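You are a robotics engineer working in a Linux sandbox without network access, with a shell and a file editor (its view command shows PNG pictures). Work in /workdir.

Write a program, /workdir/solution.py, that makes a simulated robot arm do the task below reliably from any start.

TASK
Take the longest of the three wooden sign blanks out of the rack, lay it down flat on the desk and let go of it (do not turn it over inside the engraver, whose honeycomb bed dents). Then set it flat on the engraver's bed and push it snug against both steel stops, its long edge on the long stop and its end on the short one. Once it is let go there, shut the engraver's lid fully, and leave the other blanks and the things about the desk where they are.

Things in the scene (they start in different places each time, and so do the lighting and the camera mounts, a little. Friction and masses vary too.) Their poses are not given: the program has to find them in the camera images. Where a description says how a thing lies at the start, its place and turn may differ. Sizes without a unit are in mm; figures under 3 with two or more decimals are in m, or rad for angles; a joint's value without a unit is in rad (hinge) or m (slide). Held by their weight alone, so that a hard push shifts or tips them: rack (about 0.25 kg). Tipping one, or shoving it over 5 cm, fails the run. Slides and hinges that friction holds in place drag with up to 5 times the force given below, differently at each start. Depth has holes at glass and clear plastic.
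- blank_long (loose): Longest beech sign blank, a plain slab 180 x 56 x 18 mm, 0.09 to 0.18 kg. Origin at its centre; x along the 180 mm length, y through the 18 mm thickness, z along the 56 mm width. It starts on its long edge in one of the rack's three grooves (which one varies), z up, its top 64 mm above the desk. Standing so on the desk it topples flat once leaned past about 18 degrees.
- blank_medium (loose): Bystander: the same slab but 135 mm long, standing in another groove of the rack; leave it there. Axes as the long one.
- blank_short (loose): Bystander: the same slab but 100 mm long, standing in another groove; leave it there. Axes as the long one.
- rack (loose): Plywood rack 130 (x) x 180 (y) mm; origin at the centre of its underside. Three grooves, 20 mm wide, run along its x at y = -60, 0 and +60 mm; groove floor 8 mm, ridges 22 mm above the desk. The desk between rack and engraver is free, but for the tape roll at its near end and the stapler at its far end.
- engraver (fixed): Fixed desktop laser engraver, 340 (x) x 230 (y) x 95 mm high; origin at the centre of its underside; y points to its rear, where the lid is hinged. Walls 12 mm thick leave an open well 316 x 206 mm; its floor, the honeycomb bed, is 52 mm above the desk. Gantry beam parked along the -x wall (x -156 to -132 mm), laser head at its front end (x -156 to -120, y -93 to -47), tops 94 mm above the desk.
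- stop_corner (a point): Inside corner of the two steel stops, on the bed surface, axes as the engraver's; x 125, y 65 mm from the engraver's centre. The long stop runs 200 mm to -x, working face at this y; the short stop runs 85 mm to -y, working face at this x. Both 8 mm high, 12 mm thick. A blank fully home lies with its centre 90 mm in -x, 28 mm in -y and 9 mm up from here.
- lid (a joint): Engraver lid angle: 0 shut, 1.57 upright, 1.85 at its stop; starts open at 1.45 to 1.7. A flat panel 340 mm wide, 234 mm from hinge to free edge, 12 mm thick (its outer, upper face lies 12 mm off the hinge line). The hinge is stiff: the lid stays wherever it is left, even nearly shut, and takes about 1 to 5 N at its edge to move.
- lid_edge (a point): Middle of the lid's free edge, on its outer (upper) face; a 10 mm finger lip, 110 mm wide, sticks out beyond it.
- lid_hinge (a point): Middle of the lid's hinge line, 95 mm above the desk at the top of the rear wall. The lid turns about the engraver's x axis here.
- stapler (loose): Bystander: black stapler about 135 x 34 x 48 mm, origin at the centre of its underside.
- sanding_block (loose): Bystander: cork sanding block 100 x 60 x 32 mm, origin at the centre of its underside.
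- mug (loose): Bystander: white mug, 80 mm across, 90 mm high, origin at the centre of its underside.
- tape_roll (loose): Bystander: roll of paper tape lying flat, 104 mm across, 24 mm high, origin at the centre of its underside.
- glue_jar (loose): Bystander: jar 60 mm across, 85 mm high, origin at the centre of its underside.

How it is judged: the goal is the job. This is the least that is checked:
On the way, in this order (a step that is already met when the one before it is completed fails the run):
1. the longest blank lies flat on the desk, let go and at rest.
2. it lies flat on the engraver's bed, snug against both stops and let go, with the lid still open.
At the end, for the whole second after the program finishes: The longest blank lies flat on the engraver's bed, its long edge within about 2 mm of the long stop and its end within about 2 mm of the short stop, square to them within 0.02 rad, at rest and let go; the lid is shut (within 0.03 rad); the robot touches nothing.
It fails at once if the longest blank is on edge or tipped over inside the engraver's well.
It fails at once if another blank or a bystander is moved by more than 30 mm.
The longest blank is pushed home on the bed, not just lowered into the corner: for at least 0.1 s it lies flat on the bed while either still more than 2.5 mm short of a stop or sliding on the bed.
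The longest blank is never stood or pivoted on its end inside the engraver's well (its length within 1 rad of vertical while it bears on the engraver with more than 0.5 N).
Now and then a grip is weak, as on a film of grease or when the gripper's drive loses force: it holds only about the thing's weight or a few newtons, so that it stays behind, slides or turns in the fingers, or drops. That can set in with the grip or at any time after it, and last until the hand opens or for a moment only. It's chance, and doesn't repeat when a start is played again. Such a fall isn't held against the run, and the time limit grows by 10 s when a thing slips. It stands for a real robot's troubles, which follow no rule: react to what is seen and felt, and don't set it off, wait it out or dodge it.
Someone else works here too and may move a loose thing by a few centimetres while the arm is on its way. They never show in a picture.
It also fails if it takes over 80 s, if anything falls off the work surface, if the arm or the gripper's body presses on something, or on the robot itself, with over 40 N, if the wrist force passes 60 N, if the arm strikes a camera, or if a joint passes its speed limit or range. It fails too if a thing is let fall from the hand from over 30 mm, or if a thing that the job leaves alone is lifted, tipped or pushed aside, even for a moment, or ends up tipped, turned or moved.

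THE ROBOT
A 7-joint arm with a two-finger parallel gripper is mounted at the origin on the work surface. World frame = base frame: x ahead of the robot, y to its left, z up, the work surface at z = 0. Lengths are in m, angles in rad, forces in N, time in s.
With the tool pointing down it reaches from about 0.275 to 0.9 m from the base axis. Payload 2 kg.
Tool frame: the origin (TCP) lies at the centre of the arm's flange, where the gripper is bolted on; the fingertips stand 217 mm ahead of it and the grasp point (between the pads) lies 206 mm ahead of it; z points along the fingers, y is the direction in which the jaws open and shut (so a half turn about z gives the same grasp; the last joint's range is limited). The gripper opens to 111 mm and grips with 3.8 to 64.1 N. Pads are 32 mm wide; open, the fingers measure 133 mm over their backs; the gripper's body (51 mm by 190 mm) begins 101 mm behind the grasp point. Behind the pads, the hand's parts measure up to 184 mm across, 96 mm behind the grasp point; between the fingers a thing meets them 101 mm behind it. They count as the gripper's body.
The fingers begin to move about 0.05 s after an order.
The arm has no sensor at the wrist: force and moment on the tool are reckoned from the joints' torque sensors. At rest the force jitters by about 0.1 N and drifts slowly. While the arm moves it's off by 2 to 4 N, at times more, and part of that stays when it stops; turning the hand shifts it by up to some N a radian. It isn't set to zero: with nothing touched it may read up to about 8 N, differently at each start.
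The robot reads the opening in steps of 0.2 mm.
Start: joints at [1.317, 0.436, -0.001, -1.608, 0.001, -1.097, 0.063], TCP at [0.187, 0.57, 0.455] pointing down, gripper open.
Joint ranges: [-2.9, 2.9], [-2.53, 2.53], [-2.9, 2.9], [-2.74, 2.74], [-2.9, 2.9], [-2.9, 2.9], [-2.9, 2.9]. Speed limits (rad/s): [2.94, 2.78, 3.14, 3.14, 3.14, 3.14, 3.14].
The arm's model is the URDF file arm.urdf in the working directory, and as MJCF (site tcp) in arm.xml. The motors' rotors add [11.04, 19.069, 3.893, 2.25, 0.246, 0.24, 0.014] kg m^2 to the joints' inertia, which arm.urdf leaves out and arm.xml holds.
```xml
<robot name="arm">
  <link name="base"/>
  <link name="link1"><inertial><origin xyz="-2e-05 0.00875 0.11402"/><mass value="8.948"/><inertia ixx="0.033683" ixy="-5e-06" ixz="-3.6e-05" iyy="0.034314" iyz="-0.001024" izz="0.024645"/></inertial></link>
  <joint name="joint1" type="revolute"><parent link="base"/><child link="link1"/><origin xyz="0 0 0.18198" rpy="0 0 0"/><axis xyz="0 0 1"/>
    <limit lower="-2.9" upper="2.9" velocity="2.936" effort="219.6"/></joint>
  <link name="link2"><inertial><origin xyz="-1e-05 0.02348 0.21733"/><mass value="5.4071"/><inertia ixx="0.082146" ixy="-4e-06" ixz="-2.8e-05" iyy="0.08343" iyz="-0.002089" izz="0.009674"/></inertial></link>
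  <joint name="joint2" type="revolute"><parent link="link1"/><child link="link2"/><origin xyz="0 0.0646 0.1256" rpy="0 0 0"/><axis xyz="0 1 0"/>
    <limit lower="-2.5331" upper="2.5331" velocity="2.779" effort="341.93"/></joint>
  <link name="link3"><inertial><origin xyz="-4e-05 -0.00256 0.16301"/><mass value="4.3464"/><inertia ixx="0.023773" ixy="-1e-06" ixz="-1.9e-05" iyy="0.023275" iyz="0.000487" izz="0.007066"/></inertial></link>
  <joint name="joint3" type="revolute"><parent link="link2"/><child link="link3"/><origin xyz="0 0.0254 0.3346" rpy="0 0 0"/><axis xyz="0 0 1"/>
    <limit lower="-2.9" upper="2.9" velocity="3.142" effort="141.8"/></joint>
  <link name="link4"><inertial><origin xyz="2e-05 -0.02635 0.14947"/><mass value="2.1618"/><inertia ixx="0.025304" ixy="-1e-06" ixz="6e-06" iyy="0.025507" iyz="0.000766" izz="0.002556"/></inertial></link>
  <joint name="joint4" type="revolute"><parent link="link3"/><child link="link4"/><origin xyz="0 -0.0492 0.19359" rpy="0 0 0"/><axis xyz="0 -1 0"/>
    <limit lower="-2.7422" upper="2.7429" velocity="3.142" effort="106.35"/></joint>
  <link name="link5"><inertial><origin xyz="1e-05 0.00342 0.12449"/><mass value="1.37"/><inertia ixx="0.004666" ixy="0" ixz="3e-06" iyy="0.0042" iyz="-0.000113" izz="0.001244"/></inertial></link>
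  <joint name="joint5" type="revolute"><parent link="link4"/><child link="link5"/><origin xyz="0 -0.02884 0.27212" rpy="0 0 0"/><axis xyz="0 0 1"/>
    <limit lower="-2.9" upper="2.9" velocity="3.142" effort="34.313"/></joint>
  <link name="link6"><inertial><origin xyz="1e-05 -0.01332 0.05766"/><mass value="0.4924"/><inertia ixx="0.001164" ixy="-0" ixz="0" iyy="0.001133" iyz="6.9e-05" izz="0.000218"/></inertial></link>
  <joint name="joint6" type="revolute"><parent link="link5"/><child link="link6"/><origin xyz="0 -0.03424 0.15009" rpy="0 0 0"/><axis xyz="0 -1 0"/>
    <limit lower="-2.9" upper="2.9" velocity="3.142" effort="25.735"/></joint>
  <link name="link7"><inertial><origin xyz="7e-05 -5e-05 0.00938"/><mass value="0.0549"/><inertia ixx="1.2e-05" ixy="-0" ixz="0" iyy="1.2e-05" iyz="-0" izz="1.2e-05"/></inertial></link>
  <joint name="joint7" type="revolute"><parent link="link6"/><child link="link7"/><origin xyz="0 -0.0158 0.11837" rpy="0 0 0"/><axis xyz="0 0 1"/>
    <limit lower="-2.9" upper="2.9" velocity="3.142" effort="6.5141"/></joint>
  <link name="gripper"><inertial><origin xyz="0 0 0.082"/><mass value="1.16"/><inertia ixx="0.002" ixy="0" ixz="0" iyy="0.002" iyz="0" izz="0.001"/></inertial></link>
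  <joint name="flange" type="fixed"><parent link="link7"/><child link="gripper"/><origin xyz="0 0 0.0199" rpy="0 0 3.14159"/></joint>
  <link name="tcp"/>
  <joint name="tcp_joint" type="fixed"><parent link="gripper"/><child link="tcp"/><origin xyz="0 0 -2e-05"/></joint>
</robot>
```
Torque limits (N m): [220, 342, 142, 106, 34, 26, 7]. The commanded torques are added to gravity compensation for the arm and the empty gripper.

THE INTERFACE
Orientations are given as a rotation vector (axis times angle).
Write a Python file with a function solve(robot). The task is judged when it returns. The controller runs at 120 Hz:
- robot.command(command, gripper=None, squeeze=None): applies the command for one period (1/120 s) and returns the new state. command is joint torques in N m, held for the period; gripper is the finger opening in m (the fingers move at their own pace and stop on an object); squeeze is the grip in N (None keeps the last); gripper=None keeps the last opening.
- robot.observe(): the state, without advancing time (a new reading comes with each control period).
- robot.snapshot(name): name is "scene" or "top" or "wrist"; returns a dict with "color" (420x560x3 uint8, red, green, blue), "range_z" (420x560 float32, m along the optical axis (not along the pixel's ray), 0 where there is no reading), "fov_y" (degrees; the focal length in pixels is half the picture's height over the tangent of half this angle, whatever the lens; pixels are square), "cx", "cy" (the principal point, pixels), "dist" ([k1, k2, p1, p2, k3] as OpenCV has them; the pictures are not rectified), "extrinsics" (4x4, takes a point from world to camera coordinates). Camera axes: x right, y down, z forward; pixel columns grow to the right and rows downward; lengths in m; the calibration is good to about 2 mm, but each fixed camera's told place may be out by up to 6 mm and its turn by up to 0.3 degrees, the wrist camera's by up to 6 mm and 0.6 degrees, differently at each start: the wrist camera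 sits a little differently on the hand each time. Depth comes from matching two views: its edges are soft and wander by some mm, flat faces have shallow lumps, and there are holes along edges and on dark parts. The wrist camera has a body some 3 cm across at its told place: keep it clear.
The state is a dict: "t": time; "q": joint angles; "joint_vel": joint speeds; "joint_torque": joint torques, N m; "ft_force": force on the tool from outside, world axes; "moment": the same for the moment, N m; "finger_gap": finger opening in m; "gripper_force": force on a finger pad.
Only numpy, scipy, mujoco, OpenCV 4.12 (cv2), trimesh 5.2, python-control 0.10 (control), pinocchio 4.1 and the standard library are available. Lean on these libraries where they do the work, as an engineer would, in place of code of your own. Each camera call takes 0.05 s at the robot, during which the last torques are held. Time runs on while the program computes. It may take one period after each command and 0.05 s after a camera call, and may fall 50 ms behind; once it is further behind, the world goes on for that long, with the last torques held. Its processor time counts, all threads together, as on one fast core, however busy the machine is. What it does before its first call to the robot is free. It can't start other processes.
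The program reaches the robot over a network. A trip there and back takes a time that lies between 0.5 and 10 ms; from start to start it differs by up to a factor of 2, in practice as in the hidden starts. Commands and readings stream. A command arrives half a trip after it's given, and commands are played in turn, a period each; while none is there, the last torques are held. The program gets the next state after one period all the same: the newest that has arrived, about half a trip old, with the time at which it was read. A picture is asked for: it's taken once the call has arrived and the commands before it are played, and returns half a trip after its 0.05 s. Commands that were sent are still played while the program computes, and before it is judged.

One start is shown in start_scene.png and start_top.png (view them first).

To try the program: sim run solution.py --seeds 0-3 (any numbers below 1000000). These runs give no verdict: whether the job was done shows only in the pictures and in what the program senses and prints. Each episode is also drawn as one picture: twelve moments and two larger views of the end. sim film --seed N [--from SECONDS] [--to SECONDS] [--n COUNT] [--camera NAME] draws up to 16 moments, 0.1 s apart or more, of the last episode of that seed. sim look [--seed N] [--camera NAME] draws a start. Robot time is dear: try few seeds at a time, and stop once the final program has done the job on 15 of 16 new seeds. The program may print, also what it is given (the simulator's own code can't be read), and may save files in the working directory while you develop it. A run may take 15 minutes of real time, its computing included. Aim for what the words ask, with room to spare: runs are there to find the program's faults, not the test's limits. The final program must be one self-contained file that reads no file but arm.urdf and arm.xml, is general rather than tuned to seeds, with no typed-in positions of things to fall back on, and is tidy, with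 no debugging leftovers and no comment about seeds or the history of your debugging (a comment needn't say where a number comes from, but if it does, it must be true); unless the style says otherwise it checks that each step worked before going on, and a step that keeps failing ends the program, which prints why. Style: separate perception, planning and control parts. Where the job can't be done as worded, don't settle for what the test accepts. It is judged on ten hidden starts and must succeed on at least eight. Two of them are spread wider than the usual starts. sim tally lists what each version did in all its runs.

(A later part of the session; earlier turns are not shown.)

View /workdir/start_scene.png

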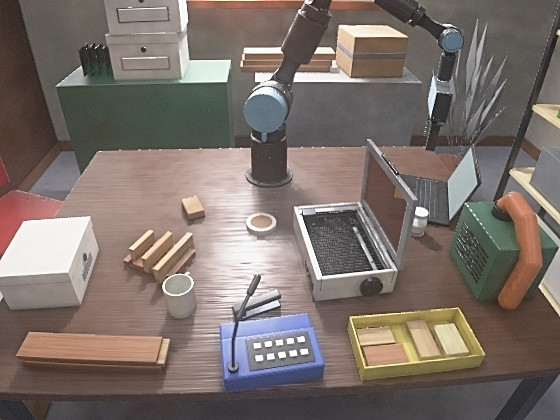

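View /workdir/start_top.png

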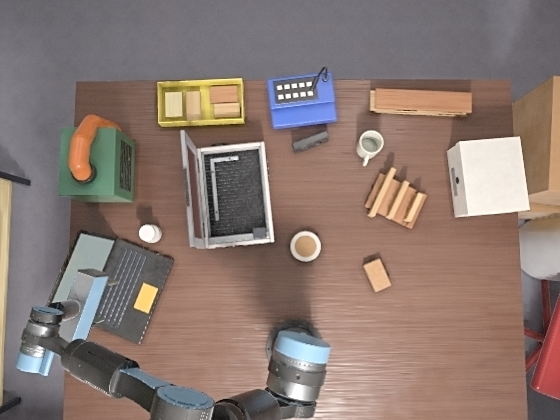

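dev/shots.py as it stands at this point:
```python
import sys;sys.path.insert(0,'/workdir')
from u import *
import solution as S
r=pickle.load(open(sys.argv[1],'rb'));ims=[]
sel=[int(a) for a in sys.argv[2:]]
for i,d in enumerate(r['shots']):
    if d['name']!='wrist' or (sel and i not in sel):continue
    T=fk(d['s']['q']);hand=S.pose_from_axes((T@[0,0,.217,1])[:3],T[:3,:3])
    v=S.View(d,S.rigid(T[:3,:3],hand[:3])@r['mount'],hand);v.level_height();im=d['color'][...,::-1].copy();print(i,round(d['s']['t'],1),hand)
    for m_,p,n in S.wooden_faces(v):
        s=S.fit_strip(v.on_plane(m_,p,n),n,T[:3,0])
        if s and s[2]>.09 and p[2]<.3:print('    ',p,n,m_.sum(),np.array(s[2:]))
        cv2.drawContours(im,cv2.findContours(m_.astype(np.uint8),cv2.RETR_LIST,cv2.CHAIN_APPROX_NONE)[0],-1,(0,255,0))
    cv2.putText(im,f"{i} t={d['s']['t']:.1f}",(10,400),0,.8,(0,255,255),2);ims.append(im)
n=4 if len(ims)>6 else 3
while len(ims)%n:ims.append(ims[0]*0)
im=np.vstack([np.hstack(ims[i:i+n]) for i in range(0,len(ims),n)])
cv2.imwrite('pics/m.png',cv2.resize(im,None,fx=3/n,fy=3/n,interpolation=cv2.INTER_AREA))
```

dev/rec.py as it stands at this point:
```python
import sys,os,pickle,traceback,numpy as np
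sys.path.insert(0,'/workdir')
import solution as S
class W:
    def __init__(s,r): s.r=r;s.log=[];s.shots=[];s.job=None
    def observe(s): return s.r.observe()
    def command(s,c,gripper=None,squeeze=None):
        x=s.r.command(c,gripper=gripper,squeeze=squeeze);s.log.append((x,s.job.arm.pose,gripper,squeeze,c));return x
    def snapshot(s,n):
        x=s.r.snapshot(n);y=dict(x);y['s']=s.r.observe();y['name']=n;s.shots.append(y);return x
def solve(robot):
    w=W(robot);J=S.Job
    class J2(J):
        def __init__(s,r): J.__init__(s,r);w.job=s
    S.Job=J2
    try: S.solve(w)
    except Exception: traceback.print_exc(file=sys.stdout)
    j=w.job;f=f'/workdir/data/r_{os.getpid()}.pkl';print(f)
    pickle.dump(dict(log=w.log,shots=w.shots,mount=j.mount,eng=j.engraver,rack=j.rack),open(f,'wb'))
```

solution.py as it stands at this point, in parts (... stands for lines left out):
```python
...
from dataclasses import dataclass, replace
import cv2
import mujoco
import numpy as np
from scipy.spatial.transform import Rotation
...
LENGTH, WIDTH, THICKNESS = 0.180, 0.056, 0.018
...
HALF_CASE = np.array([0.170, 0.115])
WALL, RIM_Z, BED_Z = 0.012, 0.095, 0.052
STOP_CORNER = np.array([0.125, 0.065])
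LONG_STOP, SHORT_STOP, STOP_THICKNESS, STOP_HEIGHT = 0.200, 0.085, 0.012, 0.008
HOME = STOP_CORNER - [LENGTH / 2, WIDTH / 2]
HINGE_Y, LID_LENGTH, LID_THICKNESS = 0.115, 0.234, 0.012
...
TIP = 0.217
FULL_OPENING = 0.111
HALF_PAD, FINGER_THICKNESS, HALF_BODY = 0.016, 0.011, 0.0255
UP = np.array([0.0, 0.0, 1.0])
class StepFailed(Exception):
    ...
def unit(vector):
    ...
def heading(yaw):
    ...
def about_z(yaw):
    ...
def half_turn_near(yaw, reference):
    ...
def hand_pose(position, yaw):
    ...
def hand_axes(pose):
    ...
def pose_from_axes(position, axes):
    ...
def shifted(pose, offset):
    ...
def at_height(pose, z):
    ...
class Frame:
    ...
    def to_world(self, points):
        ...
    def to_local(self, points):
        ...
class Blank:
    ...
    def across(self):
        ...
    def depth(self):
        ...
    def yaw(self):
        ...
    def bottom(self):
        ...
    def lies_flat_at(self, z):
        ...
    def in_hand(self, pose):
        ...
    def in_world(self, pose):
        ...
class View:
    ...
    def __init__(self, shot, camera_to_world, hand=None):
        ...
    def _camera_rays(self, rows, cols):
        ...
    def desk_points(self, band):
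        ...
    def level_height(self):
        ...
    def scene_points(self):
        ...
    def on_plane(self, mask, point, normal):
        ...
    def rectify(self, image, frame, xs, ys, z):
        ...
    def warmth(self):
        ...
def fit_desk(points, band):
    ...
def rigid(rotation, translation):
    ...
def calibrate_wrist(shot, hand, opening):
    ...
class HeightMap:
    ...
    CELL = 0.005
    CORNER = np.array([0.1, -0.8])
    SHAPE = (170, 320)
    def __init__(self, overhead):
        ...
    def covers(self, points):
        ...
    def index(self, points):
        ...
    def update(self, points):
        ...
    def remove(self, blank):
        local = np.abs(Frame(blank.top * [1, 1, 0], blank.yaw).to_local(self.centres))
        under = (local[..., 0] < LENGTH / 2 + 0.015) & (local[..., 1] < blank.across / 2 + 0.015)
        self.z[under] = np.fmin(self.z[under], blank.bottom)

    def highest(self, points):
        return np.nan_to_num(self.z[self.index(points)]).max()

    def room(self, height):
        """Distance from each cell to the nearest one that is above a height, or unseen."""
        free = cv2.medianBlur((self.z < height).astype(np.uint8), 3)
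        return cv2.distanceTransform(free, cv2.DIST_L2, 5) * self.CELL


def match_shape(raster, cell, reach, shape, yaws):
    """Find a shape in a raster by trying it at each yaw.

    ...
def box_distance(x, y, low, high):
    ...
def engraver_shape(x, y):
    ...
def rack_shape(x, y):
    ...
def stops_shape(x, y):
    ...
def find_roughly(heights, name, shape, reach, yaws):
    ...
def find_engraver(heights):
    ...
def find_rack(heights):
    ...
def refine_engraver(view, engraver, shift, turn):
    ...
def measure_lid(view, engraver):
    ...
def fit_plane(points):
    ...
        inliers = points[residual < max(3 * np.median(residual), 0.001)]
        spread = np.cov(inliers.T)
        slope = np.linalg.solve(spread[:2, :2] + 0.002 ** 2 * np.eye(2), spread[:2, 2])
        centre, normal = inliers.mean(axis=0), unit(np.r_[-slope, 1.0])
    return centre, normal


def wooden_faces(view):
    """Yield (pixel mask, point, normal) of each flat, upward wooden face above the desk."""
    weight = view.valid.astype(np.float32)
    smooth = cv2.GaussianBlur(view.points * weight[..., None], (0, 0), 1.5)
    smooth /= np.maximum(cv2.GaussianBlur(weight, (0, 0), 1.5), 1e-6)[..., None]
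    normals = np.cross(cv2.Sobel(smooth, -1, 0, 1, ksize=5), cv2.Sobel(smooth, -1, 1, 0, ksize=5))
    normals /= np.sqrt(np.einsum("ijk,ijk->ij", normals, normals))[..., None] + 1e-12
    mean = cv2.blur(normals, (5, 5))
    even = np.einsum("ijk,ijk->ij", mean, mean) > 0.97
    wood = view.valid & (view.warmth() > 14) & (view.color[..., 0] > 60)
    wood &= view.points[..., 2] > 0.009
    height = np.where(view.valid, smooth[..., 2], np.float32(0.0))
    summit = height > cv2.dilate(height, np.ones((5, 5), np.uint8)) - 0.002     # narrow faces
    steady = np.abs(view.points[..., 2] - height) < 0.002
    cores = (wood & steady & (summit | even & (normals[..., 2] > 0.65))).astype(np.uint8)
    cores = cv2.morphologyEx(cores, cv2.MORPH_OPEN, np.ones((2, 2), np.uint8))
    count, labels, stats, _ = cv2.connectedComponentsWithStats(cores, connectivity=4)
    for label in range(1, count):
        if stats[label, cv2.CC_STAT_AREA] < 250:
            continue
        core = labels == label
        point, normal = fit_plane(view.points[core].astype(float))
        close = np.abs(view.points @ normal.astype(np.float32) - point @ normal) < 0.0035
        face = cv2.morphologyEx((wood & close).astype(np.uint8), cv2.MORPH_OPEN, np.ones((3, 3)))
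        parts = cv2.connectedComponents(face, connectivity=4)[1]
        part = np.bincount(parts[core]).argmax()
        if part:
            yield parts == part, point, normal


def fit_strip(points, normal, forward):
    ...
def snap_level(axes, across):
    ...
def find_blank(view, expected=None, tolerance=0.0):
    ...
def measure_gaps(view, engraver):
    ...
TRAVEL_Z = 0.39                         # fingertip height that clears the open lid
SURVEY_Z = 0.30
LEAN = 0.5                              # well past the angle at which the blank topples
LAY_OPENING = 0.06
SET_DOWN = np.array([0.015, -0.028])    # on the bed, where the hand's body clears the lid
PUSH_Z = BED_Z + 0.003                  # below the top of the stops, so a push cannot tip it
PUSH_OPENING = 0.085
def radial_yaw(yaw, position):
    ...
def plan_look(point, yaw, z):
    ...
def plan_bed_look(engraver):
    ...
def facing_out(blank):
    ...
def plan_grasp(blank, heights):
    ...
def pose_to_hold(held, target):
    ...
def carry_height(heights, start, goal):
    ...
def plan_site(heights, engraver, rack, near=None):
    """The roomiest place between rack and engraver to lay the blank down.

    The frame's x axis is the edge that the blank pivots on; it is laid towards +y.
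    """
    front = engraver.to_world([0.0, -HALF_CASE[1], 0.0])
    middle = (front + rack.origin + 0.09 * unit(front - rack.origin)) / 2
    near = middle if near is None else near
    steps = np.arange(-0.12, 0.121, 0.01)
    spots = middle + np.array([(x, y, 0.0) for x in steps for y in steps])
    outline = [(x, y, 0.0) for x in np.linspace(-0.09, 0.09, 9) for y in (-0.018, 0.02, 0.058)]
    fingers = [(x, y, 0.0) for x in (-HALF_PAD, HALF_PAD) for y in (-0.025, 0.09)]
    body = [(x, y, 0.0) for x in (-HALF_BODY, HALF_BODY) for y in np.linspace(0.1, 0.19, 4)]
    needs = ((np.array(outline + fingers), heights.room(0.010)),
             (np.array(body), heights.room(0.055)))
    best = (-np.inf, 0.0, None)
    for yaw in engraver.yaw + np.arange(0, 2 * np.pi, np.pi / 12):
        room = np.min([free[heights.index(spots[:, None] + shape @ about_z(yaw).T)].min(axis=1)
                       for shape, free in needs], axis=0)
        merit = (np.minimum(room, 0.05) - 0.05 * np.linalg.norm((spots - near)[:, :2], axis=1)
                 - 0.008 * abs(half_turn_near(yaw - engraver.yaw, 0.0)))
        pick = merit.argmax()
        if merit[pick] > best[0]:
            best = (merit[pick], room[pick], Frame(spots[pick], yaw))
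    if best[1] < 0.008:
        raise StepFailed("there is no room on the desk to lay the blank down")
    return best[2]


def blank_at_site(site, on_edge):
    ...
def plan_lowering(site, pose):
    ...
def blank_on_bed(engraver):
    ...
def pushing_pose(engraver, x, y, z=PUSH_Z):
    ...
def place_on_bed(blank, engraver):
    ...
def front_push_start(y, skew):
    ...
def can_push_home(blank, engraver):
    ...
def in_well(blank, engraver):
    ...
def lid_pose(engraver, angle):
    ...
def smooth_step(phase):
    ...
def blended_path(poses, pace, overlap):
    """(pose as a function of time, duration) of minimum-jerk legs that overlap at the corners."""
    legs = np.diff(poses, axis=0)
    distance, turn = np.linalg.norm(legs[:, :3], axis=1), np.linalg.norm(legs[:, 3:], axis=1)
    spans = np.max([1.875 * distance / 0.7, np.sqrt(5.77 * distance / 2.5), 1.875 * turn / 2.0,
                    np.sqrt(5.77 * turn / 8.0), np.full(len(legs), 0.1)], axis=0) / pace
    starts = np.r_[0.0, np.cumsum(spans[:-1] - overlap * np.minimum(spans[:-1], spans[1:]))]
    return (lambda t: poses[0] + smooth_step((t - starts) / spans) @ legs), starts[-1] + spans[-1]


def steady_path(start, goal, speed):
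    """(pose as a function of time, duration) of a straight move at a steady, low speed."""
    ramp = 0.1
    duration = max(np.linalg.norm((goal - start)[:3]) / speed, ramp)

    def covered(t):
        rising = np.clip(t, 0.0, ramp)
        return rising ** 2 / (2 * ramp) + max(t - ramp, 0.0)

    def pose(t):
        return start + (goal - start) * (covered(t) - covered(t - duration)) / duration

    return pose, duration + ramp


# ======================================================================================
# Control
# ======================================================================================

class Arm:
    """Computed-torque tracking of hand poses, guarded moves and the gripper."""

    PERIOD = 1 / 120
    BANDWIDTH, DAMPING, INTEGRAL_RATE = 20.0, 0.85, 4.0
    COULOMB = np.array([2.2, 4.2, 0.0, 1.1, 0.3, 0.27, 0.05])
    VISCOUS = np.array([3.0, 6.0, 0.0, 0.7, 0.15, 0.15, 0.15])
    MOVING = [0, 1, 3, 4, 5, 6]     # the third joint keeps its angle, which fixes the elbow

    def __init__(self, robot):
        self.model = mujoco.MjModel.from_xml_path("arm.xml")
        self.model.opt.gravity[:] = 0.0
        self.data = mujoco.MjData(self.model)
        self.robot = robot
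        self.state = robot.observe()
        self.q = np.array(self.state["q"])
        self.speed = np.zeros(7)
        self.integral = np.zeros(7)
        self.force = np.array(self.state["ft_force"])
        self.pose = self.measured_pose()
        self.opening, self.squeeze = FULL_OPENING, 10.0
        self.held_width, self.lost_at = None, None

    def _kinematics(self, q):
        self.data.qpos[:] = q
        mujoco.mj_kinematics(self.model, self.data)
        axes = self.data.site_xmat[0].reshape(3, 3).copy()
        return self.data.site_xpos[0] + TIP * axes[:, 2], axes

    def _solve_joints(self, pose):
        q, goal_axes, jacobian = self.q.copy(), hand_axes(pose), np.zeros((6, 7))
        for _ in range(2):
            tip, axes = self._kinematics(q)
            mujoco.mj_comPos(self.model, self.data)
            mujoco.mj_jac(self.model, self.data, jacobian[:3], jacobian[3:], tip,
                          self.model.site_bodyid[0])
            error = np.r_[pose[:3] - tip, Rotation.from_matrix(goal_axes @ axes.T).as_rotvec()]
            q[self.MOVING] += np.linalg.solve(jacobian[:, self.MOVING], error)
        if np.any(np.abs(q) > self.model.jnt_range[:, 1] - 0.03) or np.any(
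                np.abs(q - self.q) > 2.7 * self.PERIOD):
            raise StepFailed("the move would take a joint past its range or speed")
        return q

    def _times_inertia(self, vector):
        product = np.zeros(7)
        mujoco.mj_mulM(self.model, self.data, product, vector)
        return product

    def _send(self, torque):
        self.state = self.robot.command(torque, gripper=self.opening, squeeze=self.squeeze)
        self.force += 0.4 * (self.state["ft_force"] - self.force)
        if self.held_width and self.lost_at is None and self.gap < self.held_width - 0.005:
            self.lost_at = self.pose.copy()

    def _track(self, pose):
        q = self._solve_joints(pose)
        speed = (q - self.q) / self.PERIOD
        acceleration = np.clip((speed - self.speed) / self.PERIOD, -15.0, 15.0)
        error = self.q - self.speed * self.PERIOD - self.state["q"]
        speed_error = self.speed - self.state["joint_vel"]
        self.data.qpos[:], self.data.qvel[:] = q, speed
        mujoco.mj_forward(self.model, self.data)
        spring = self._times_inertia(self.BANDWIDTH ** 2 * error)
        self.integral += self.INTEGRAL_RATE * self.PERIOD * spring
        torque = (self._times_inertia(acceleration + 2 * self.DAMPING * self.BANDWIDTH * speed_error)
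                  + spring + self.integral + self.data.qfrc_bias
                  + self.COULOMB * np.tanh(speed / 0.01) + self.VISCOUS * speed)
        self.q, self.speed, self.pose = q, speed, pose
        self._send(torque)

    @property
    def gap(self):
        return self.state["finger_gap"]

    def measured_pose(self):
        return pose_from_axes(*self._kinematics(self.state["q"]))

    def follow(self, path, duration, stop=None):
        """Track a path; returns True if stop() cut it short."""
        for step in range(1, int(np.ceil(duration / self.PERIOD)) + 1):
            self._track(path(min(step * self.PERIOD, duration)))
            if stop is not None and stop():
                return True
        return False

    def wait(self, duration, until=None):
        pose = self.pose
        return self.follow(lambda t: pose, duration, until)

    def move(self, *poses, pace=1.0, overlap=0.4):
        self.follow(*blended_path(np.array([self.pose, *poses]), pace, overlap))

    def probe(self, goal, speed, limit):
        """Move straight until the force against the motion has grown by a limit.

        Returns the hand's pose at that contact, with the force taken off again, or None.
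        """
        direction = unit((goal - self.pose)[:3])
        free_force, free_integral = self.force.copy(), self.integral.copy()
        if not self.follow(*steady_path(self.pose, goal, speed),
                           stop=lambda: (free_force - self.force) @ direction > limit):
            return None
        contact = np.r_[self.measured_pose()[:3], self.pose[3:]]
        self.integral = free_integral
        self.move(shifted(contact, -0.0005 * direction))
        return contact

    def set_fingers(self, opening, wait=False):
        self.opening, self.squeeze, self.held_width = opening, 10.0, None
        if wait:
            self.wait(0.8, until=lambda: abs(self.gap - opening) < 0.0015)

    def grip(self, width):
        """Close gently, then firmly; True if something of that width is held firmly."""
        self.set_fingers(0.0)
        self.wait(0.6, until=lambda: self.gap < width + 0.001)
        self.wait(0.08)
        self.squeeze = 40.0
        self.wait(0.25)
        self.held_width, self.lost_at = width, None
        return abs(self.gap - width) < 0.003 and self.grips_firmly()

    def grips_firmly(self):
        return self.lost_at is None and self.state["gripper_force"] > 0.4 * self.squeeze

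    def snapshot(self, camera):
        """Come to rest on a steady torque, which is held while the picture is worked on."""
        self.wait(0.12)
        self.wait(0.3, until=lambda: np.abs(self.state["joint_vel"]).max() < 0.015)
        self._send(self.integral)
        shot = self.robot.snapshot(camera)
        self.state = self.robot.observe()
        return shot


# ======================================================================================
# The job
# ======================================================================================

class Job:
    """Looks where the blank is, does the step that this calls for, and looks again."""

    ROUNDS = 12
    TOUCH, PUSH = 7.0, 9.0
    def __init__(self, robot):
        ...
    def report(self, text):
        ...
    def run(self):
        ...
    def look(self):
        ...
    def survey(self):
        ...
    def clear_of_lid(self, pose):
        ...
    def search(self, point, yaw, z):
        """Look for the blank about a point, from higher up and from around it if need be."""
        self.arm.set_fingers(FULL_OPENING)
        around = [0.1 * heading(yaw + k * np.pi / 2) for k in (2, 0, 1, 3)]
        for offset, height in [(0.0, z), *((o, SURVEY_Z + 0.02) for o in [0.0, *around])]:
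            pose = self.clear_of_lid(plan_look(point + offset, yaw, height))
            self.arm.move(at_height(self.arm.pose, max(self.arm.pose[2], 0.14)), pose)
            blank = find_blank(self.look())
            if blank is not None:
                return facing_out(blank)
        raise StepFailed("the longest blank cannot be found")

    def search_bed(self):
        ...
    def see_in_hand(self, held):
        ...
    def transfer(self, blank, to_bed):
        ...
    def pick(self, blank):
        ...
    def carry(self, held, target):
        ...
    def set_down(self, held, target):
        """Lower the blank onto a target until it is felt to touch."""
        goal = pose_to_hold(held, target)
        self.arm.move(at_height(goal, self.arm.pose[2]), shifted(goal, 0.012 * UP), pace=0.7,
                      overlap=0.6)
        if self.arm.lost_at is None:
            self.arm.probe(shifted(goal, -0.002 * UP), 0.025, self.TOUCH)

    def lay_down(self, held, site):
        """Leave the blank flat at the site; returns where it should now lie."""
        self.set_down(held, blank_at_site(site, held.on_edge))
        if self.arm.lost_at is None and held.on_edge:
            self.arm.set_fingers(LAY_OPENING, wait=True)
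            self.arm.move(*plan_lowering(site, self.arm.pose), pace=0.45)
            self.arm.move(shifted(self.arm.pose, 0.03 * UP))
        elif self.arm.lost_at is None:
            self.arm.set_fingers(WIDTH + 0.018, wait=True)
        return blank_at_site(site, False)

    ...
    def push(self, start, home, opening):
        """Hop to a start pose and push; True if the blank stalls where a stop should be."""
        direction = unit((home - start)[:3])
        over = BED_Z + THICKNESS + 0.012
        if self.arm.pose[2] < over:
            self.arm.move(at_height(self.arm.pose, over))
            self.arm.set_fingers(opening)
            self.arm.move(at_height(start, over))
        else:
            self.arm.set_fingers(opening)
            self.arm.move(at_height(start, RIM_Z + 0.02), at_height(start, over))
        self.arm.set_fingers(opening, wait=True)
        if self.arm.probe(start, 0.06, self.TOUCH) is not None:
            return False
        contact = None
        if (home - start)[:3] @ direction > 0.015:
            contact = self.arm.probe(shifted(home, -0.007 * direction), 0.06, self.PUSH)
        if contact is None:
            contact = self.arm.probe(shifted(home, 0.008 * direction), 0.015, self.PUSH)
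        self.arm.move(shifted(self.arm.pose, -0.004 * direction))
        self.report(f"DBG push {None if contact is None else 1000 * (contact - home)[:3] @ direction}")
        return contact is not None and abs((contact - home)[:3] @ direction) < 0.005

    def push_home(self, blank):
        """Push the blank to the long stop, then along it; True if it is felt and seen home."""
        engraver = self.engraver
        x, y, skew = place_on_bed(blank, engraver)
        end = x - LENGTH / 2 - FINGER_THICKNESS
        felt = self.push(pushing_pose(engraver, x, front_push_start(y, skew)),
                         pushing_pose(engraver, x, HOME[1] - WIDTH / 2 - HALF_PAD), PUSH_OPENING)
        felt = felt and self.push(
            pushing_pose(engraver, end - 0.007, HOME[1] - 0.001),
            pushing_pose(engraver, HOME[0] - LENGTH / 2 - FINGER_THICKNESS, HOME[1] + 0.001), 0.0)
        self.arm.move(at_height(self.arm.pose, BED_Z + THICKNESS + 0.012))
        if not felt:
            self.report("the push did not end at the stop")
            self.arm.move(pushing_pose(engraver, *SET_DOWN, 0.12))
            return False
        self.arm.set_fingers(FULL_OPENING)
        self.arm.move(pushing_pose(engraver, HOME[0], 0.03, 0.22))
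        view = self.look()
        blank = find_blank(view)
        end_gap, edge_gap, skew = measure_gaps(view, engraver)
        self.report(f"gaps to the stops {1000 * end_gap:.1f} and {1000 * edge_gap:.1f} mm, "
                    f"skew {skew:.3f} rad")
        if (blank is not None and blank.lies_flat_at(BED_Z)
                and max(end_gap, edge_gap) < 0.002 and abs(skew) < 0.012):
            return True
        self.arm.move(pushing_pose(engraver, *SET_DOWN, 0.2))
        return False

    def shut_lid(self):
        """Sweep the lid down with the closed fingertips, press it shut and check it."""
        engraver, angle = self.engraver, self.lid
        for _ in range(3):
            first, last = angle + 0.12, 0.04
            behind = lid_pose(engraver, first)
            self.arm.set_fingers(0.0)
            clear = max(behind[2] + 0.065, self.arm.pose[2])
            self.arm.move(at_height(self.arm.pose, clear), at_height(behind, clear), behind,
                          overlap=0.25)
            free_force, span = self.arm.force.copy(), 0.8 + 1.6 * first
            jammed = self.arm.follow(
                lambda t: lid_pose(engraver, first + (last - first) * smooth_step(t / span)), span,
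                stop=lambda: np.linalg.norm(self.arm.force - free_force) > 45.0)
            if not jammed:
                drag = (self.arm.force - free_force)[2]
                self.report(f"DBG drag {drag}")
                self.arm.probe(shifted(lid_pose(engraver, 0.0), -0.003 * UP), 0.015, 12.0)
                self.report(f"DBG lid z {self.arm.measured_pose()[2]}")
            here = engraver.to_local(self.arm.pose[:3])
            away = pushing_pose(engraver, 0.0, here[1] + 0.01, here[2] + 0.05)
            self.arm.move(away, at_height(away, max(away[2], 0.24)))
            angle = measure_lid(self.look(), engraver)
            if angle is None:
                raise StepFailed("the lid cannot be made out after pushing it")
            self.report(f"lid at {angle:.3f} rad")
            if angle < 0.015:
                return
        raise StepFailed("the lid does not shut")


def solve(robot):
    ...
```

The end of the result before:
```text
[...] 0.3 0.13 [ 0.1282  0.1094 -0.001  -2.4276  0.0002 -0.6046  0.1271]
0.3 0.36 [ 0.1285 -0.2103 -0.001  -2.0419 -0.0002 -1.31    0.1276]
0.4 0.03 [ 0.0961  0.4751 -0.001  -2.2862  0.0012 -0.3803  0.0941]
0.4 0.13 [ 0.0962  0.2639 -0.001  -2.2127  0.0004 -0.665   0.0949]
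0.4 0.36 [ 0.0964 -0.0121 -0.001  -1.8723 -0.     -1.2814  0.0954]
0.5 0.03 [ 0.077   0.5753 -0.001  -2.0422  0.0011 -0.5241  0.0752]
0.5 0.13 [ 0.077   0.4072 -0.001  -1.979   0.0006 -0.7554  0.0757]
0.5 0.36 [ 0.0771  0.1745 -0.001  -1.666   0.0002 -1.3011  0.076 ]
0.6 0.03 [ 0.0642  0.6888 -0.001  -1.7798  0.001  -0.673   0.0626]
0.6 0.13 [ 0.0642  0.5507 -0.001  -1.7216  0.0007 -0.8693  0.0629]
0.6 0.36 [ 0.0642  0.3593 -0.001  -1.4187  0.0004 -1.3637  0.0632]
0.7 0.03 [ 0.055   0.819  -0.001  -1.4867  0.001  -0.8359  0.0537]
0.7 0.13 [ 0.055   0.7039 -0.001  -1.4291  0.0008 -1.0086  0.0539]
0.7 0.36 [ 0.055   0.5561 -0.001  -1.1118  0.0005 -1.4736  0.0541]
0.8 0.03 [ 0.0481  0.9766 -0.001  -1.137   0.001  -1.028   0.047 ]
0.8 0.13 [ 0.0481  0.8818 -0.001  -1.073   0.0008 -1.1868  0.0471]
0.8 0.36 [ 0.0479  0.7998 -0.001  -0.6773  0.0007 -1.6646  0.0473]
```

```bash
cd /workdir; python - <<'E'
s=open('solution.py').read()
def rep(a,b):
    global s
    assert s.count(a)==1,a
    s=s.replace(a,b)
# perception
rep('''        if part:
            yield parts == part, point, normal
''','''        mask = parts == part
        if part and stands_proud(view, mask, point, normal):
            yield mask, point, normal
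''')
rep('''def wooden_faces(view):
    """Yield (pixel mask, point, normal) of each flat, upward wooden face above the desk."""''','''def stands_proud(view, mask, point, normal):
    """Whether the ground falls away around a face, as it does not around a patch of warm light."""
    inner = cv2.dilate(mask.astype(np.uint8), np.ones((11, 11), np.uint8))
    ring = (cv2.dilate(inner, np.ones((7, 7), np.uint8)) > inner) & view.valid
    return np.count_nonzero((view.points[ring] - point) @ normal < -0.005) > 0.4 * ring.sum()


def wooden_faces(view):
    """Yield (pixel mask, point, normal) of each flat, upward, raised wooden face."""''')
# site
rep('''    needs = ((np.array(outline + fingers), heights.room(0.010)),
             (np.array(body), heights.room(0.055)))
    best = (-np.inf, 0.0, None)
    for yaw in engraver.yaw + np.arange(0, 2 * np.pi, np.pi / 12):
''','''    upper = [(x, y, 0.0) for x in (-0.08, 0.0, 0.08) for y in (0.13, 0.18, 0.23)]
    needs = ((np.array(outline + fingers), heights.room(0.010)),
             (np.array(body), heights.room(0.055)), (np.array(upper), heights.room(0.12, False)))
    best = (-np.inf, 0.0, None)
    for yaw in engraver.yaw + np.arange(0, 2 * np.pi, np.pi / 12):
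        if heading(yaw + np.pi / 2) @ unit(middle) < -0.35:
            continue    # leaning towards the base would straighten the wrist into its singularity
''')
rep('''    def room(self, height):
        """Distance from each cell to the nearest one that is above a height, or unseen."""
        free = cv2.medianBlur((self.z < height).astype(np.uint8), 3)
''','''    def room(self, height, unseen_blocks=True):
        """Distance from each cell to the nearest one that is above a height."""
        z = np.nan_to_num(self.z, nan=float(unseen_blocks))
        free = cv2.medianBlur((z < height).astype(np.uint8), 3)
''')
rep('''    distance, turn = np.linalg.norm(legs[:, :3], axis=1), np.linalg.norm(legs[:, 3:], axis=1)
''','''    distance = np.linalg.norm(legs[:, :3], axis=1)
    turn = 2.5 * np.linalg.norm(legs[:, 3:5], axis=1) + np.abs(legs[:, 5])
''')
# control
rep('''        if np.any(np.abs(q) > self.model.jnt_range[:, 1] - 0.03) or np.any(
                np.abs(q - self.q) > 2.7 * self.PERIOD):
            raise StepFailed("the move would take a joint past its range or speed")
''','''        if np.any(np.abs(q) > self.model.jnt_range[:, 1] - 0.05):
            raise StepFailed("the move would take a joint past its range")
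''')
rep('''    def _track(self, pose):
        q = self._solve_joints(pose)
''','''    def _track(self, pose, q):
''')
rep('''    def follow(self, path, duration, stop=None):
        """Track a path; returns True if stop() cut it short."""
        for step in range(1, int(np.ceil(duration / self.PERIOD)) + 1):
            self._track(path(min(step * self.PERIOD, duration)))
            if stop is not None and stop():
                return True
        return False
''','''    def follow(self, path, duration, stop, braking=0.0):
        """Track a path, slowing where a joint would be too fast; True if stop() cut it short."""
        t, rate, stopping = 0.0, 1.0, False
        while t < duration and rate > 0.0:
            pose = path(min(t + rate * self.PERIOD, duration))
            q = self._solve_joints(pose)
            excess = np.abs(q - self.q).max() / (self.TOP_SPEED * self.PERIOD)
            if excess > 1.0:
                rate /= 1.02 * excess
                if rate < 0.05 and not stopping:
                    raise StepFailed("the move leads into a singularity of the arm")
                continue
            t += rate * self.PERIOD
            self._track(pose, q)
            stopping = stopping or stop()
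            change = -self.PERIOD / max(braking, 1e-6) if stopping else 0.02
            rate = min(rate + change, 1.0)
        return stopping
''')
rep("    def wait(self, duration, until=None):","    def wait(self, duration, until=lambda: False):")
rep('''        self.follow(*blended_path(np.array([self.pose, *poses]), pace, overlap))
''','''        """Move through poses; brakes if what is held is lost on the way."""
        carrying = self.held_width is not None and self.lost_at is None
        self.follow(*blended_path(np.array([self.pose, *poses]), pace, overlap),
                    stop=lambda: carrying and self.lost_at is not None, braking=0.2)
''')
rep('''    def probe(self, goal, speed, limit):
        """Move straight until the force against the motion has grown by a limit.

        Returns the hand's pose at that contact, with the force taken off again, or None.
        """
        direction = unit((goal - self.pose)[:3])
        free_force, free_integral = self.force.copy(), self.integral.copy()
        if not self.follow(*steady_path(self.pose, goal, speed),
                           stop=lambda: (free_force - self.force) @ direction > limit):
            return None
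''','''    def probe(self, goal, speed, limit, creep=0.0):
        """Move straight until the force against the motion has grown by a limit.

        The last stretch, of length creep, is taken slowly. Returns the hand's pose at the
        contact, with the force taken off again, or None if the goal is reached without one.
        """
        direction = unit((goal - self.pose)[:3])
        free_force, free_integral = self.force.copy(), self.integral.copy()
        stages = [(goal, self.CREEP_SPEED if creep else speed)]
        if 0.0 < creep < (goal - self.pose)[:3] @ direction:
            stages.insert(0, (shifted(goal, -creep * direction), speed))
        if not any(self.follow(*steady_path(self.pose, end, pace),
                               stop=lambda: (free_force - self.force) @ direction > limit)
                   for end, pace in stages):
            return None
''')
rep("    MOVING = [","    TOP_SPEED, CREEP_SPEED = 2.3, 0.012\n    MOVING = [")
rep('''        self.arm.move(at_height(goal, self.arm.pose[2]), shifted(goal, 0.012 * UP), pace=0.7,
                      overlap=0.6)
        if self.arm.lost_at is None:
            self.arm.probe(shifted(goal, -0.002 * UP), 0.025, self.TOUCH)
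''','''        self.arm.move(at_height(goal, self.arm.pose[2]), shifted(goal, 0.022 * UP), pace=0.7,
                      overlap=0.4)
        if self.arm.lost_at is None:
            self.arm.probe(shifted(goal, -0.002 * UP), 0.04, self.TOUCH, creep=0.005)
''')
rep('''        contact = None
        if (home - start)[:3] @ direction > 0.015:
            contact = self.arm.probe(shifted(home, -0.007 * direction), 0.06, self.PUSH)
        if contact is None:
            contact = self.arm.probe(shifted(home, 0.008 * direction), 0.015, self.PUSH)
''','''        contact = self.arm.probe(shifted(home, 0.008 * direction), 0.05, self.PUSH, creep=0.013)
''')
rep("TOUCH, PUSH = 7.0, 9.0","TOUCH, PUSH = 8.0, 11.0")
rep("pushing_pose(engraver, HOME[0], 0.03, 0.22)","pushing_pose(engraver, HOME[0], HOME[1] + 0.004, 0.27)")
rep('''        self.arm.set_fingers(FULL_OPENING)
        around = [''','''        if self.arm.pose[2] < 0.12:
            self.arm.move(at_height(self.arm.pose, 0.12), pace=0.8)
        self.arm.set_fingers(FULL_OPENING)
        around = [''')
rep('''            pose = self.clear_of_lid(plan_look(point + offset, yaw, height))
            self.arm.move(at_height(self.arm.pose, max(self.arm.pose[2], 0.14)), pose)
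''','''            self.arm.move(self.clear_of_lid(plan_look(point + offset, yaw, height)))
            self.arm.set_fingers(FULL_OPENING, wait=True)
''')
rep("            self.arm.move(shifted(self.arm.pose, 0.03 * UP))\n","")
rep('''                drag = (self.arm.force - free_force)[2]
                self.report(f"DBG drag {drag}")
                self.arm.probe(shifted(lid_pose(engraver, 0.0), -0.003 * UP), 0.015, 12.0)
                self.report(f"DBG lid z {self.arm.measured_pose()[2]}")
''','''                relaxed = max(np.median(drag[-60:]) - (self.arm.force - free_force)[2], 0.0)
                self.arm.probe(shifted(lid_pose(engraver, 0.0), -0.003 * UP), self.arm.CREEP_SPEED,
                               self.PUSH + relaxed)
                self.report(f"DBG lid z {self.arm.measured_pose()[2]:.4f} drag {max(drag):.1f}")
''')
rep('''            jammed = self.arm.follow(
                lambda t: lid_pose(engraver, first + (last - first) * smooth_step(t / span)), span,
                stop=lambda: np.linalg.norm(self.arm.force - free_force) > 45.0)
''','''            drag = []

            def too_hard():
                drag.append(np.linalg.norm(self.arm.force - free_force))
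                return drag[-1] > 45.0

            jammed = self.arm.follow(
                lambda t: lid_pose(engraver, first + (last - first) * smooth_step(t / span)), span,
                stop=too_hard, braking=0.05)
''')
open('solution.py','w').write(s)
E
python dev/shots.py data/r_4355.pkl | grep -v "^[0-9]"; sim run dev/rec.py --seeds 3-8
```

```text
     [ 0.5487 -0.1861  0.0218] [ 0.0063 -0.0057  1.    ] 1294 [0.1252 0.0257]
     [ 0.5364 -0.3242  0.0638] [-0.0115 -0.039   0.9992] 2049 [0.1754 0.0136]
     [ 0.5506 -0.2063  0.064 ] [-0.0025 -0.0159  0.9999] 1708 [0.1272 0.0153]
     [ 0.5313 -0.3482  0.0215] [-0.0082 -0.0573  0.9983] 1068 [0.1222 0.0123]
     [ 0.5426 -0.2652  0.0638] [-0.0129 -0.0404  0.9991] 968 [0.0913 0.0117]
     [ 0.5523 -0.3273  0.064 ] [-0.0014 -0.01    0.9999] 7550 [0.1422 0.0166]
     [ 0.5596 -0.2084  0.0642] [-0.0023 -0.0119  0.9999] 5344 [0.1075 0.0181]
     [ 0.5699 -0.3296  0.1436] [-0.0007 -0.0058  1.    ] 8498 [0.1172 0.0166]
     [ 0.5535 -0.2069  0.0641] [-0.0024 -0.0176  0.9998] 5137 [0.1304 0.0188]
     [ 0.5411 -0.3462  0.0219] [-0.0016  0.004   1.    ] 3294 [0.1287 0.0171]
     [0.5948 0.0102 0.1432] [ 0.009  -0.0087  0.9999] 8248 [0.1178 0.0163]
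     [0.5633 0.0235 0.0178] [-0.0007  0.0024  1.    ] 11921 [0.1759 0.054 ]
     [ 0.5536 -0.1862  0.0219] [0.0028 0.0141 0.9999] 3678 [0.128  0.0252]
     [ 0.5515 -0.2037  0.0642] [-0.0012  0.0056  1.    ] 3371 [0.1294 0.0186]
     [0.5811 0.0251 0.0179] [0.0001 0.0005 1.    ] 24882 [0.1406 0.0545]
     [0.5896 0.026  0.0962] [-0.      0.0001  1.    ] 29425 [0.1227 0.0542]
     [ 0.5502 -0.1843  0.0219] [0.0035 0.0121 0.9999] 4427 [0.1133 0.0256]
     [0.5825 0.2195 0.1351] [-0.0001 -0.0009  1.    ] 29376 [0.1224 0.0541]
     [0.556  0.2167 0.07  ] [0.0001 0.0014 1.    ] 13229 [0.1765 0.0536]
     [0.7934 0.2722 0.0468] [-0.0817  0.0077  0.9966] 1343 [0.1882 0.0064]
     [0.5644 0.2817 0.07  ] [ 0.0013 -0.0008  1.    ] 11797 [0.1757 0.0553]
     [0.5696 0.2832 0.07  ] [-0.0019 -0.001   1.    ] 14087 [0.1786 0.0548]
     [0.7935 0.2736 0.0468] [-0.108   0.0085  0.9941] 1356 [0.1971 0.0064]
     [0.5649 0.2822 0.07  ] [ 0.0014 -0.001   1.    ] 11929 [0.1762 0.0557]
     [0.7937 0.2622 0.0428] [ 0.0825 -0.1004  0.9915] 749 [0.1524 0.0057]
seed 3: ran (39.88 s, 0.68 s of it while the program computed)
  peaks (forces smoothed over 0.04 s; joint_speed as a share of its limit): {'wrist_N': 14.55, 'joint_speed': 0.6}
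  printed:
    [  2.4 s] engraver found, lid at 1.61 rad
    [  7.5 s] blank lifted, 1 mm of slip
    [ 13.3 s] blank let go on the desk
    [ 18.1 s] blank lifted, 0 mm of slip
    [ 21.9 s] blank let go on the bed
    [ 27.5 s] DBG push 0.6339091425166229
    [ 30.4 s] DBG push 1.2145119212452626
    [ 31.6 s] gaps to the stops -0.3 and 0.3 mm, skew -0.000 rad
    [ 37.3 s] DBG lid z 0.1071 drag 7.5
    [ 38.1 s] lid at -0.002 rad
    [ 38.1 s] done: the blank is home and the lid is shut
    /workdir/data/r_7482.pkl
seed 4: ran (40.68 s, 0.48 s of it while the program computed)
  peaks (forces smoothed over 0.04 s; joint_speed as a share of its limit): {'wrist_N': 15.18, 'joint_speed': 0.6}
  printed:
    [  2.5 s] engraver found, lid at 1.50 rad
    [  7.8 s] blank lifted, 1 mm of slip
    [ 13.9 s] blank let go on the desk
    [ 18.6 s] blank lifted, 1 mm of slip
    [ 22.5 s] blank let go on the bed
    [ 28.4 s] DBG push 2.12223904122377
    [ 31.4 s] DBG push 1.5291296375592807
    [ 32.6 s] gaps to the stops 0.2 and -0.6 mm, skew -0.002 rad
    [ 38.1 s] DBG lid z 0.1073 drag 7.4
    [ 39.0 s] lid at -0.005 rad
    [ 39.0 s] done: the blank is home and the lid is shut
    /workdir/data/r_7483.pkl
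seed 5: ran (40.02 s, 0.57 s of it while the program computed)
  peaks (forces smoothed over 0.04 s; joint_speed as a share of its limit): {'wrist_N': 14.68, 'joint_speed': 0.6}
  printed:
    [  2.4 s] engraver found, lid at 1.65 rad
    [  7.4 s] blank lifted, 0 mm of slip
    [ 13.2 s] blank let go on the desk
    [ 17.9 s] blank lifted, 0 mm of slip
    [ 21.7 s] blank let go on the bed
    [ 27.5 s] DBG push 0.9801602924986463
    [ 30.5 s] DBG push 1.4616937992161723
    [ 31.6 s] gaps to the stops -0.8 and 0.2 mm, skew -0.000 rad
    [ 37.4 s] DBG lid z 0.1072 drag 8.8
    [ 38.3 s] lid at -0.002 rad
    [ 38.3 s] done: the blank is home and the lid is shut
    /workdir/data/r_7488.pkl
seed 6: ran (39.53 s, 0.55 s of it while the program computed)
  peaks (forces smoothed over 0.04 s; joint_speed as a share of its limit): {'wrist_N': 14.18, 'joint_speed': 0.6}
  printed:
    [  2.5 s] engraver found, lid at 1.67 rad
    [  7.3 s] blank lifted, 0 mm of slip
    [ 12.9 s] blank let go on the desk
    [ 17.6 s] blank lifted, 0 mm of slip
    [ 21.2 s] blank let go on the bed
    [ 27.0 s] DBG push 0.6288006788767243
    [ 29.9 s] DBG push 0.9454222184339015
    [ 31.1 s] gaps to the stops -0.8 and 0.1 mm, skew -0.004 rad
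    [ 37.0 s] DBG lid z 0.1074 drag 7.2
    [ 37.8 s] lid at 0.001 rad
    [ 37.8 s] done: the blank is home and the lid is shut
    /workdir/data/r_7486.pkl
seed 7: ran (39.73 s, 0.56 s of it while the program computed)
  peaks (forces smoothed over 0.04 s; joint_speed as a share of its limit): {'wrist_N': 13.04, 'joint_speed': 0.6}
  printed:
    [  2.4 s] engraver found, lid at 1.60 rad
    [  7.5 s] blank lifted, 1 mm of slip
    [ 13.3 s] blank let go on the desk
    [ 17.9 s] blank lifted, 0 mm of slip
    [ 21.5 s] blank let go on the bed
    [ 27.3 s] DBG push 1.3271701860111234
    [ 30.3 s] DBG push 1.0835103785144529
    [ 31.5 s] gaps to the stops -0.3 and -0.7 mm, skew 0.000 rad
    [ 37.1 s] DBG lid z 0.1074 drag 5.2
    [ 38.0 s] lid at -0.001 rad
    [ 38.0 s] done: the blank is home and the lid is shut
    /workdir/data/r_9667.pkl
seed 8: ran (45.93 s, 0.47 s of it while the program computed)
  peaks (forces smoothed over 0.04 s; joint_speed as a share of its limit): {'wrist_N': 12.85, 'joint_speed': 0.6}
  printed:
    [  2.3 s] engraver found, lid at 1.63 rad
    [  6.8 s] the grip is not firm
    [ 11.9 s] blank lifted, 0 mm of slip
    [ 19.6 s] blank let go on the desk
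    [ 24.3 s] blank lifted, 0 mm of slip
    [ 27.8 s] blank let go on the bed
    [ 33.4 s] DBG push 0.3063099011856885
    [ 36.4 s] DBG push 0.1598944429188515
    [ 37.5 s] gaps to the stops 0.2 and 1.0 mm, skew -0.002 rad
    [ 43.3 s] DBG lid z 0.1071 drag 6.9
    [ 44.2 s] lid at 0.001 rad
    [ 44.2 s] done: the blank is home and the lid is shut
    /workdir/data/r_9683.pkl
seed 3 drawn, picture: /workdir/pics/film_12_3.png
seed 4 drawn, picture: /workdir/pics/film_12_4.png
seed 5 drawn, picture: /workdir/pics/film_12_5.png
seed 6 drawn, picture: /workdir/pics/film_12_6.png
seed 7 drawn, picture: /workdir/pics/film_12_7.png
seed 8 drawn, picture: /workdir/pics/film_12_8.png
6 run
```

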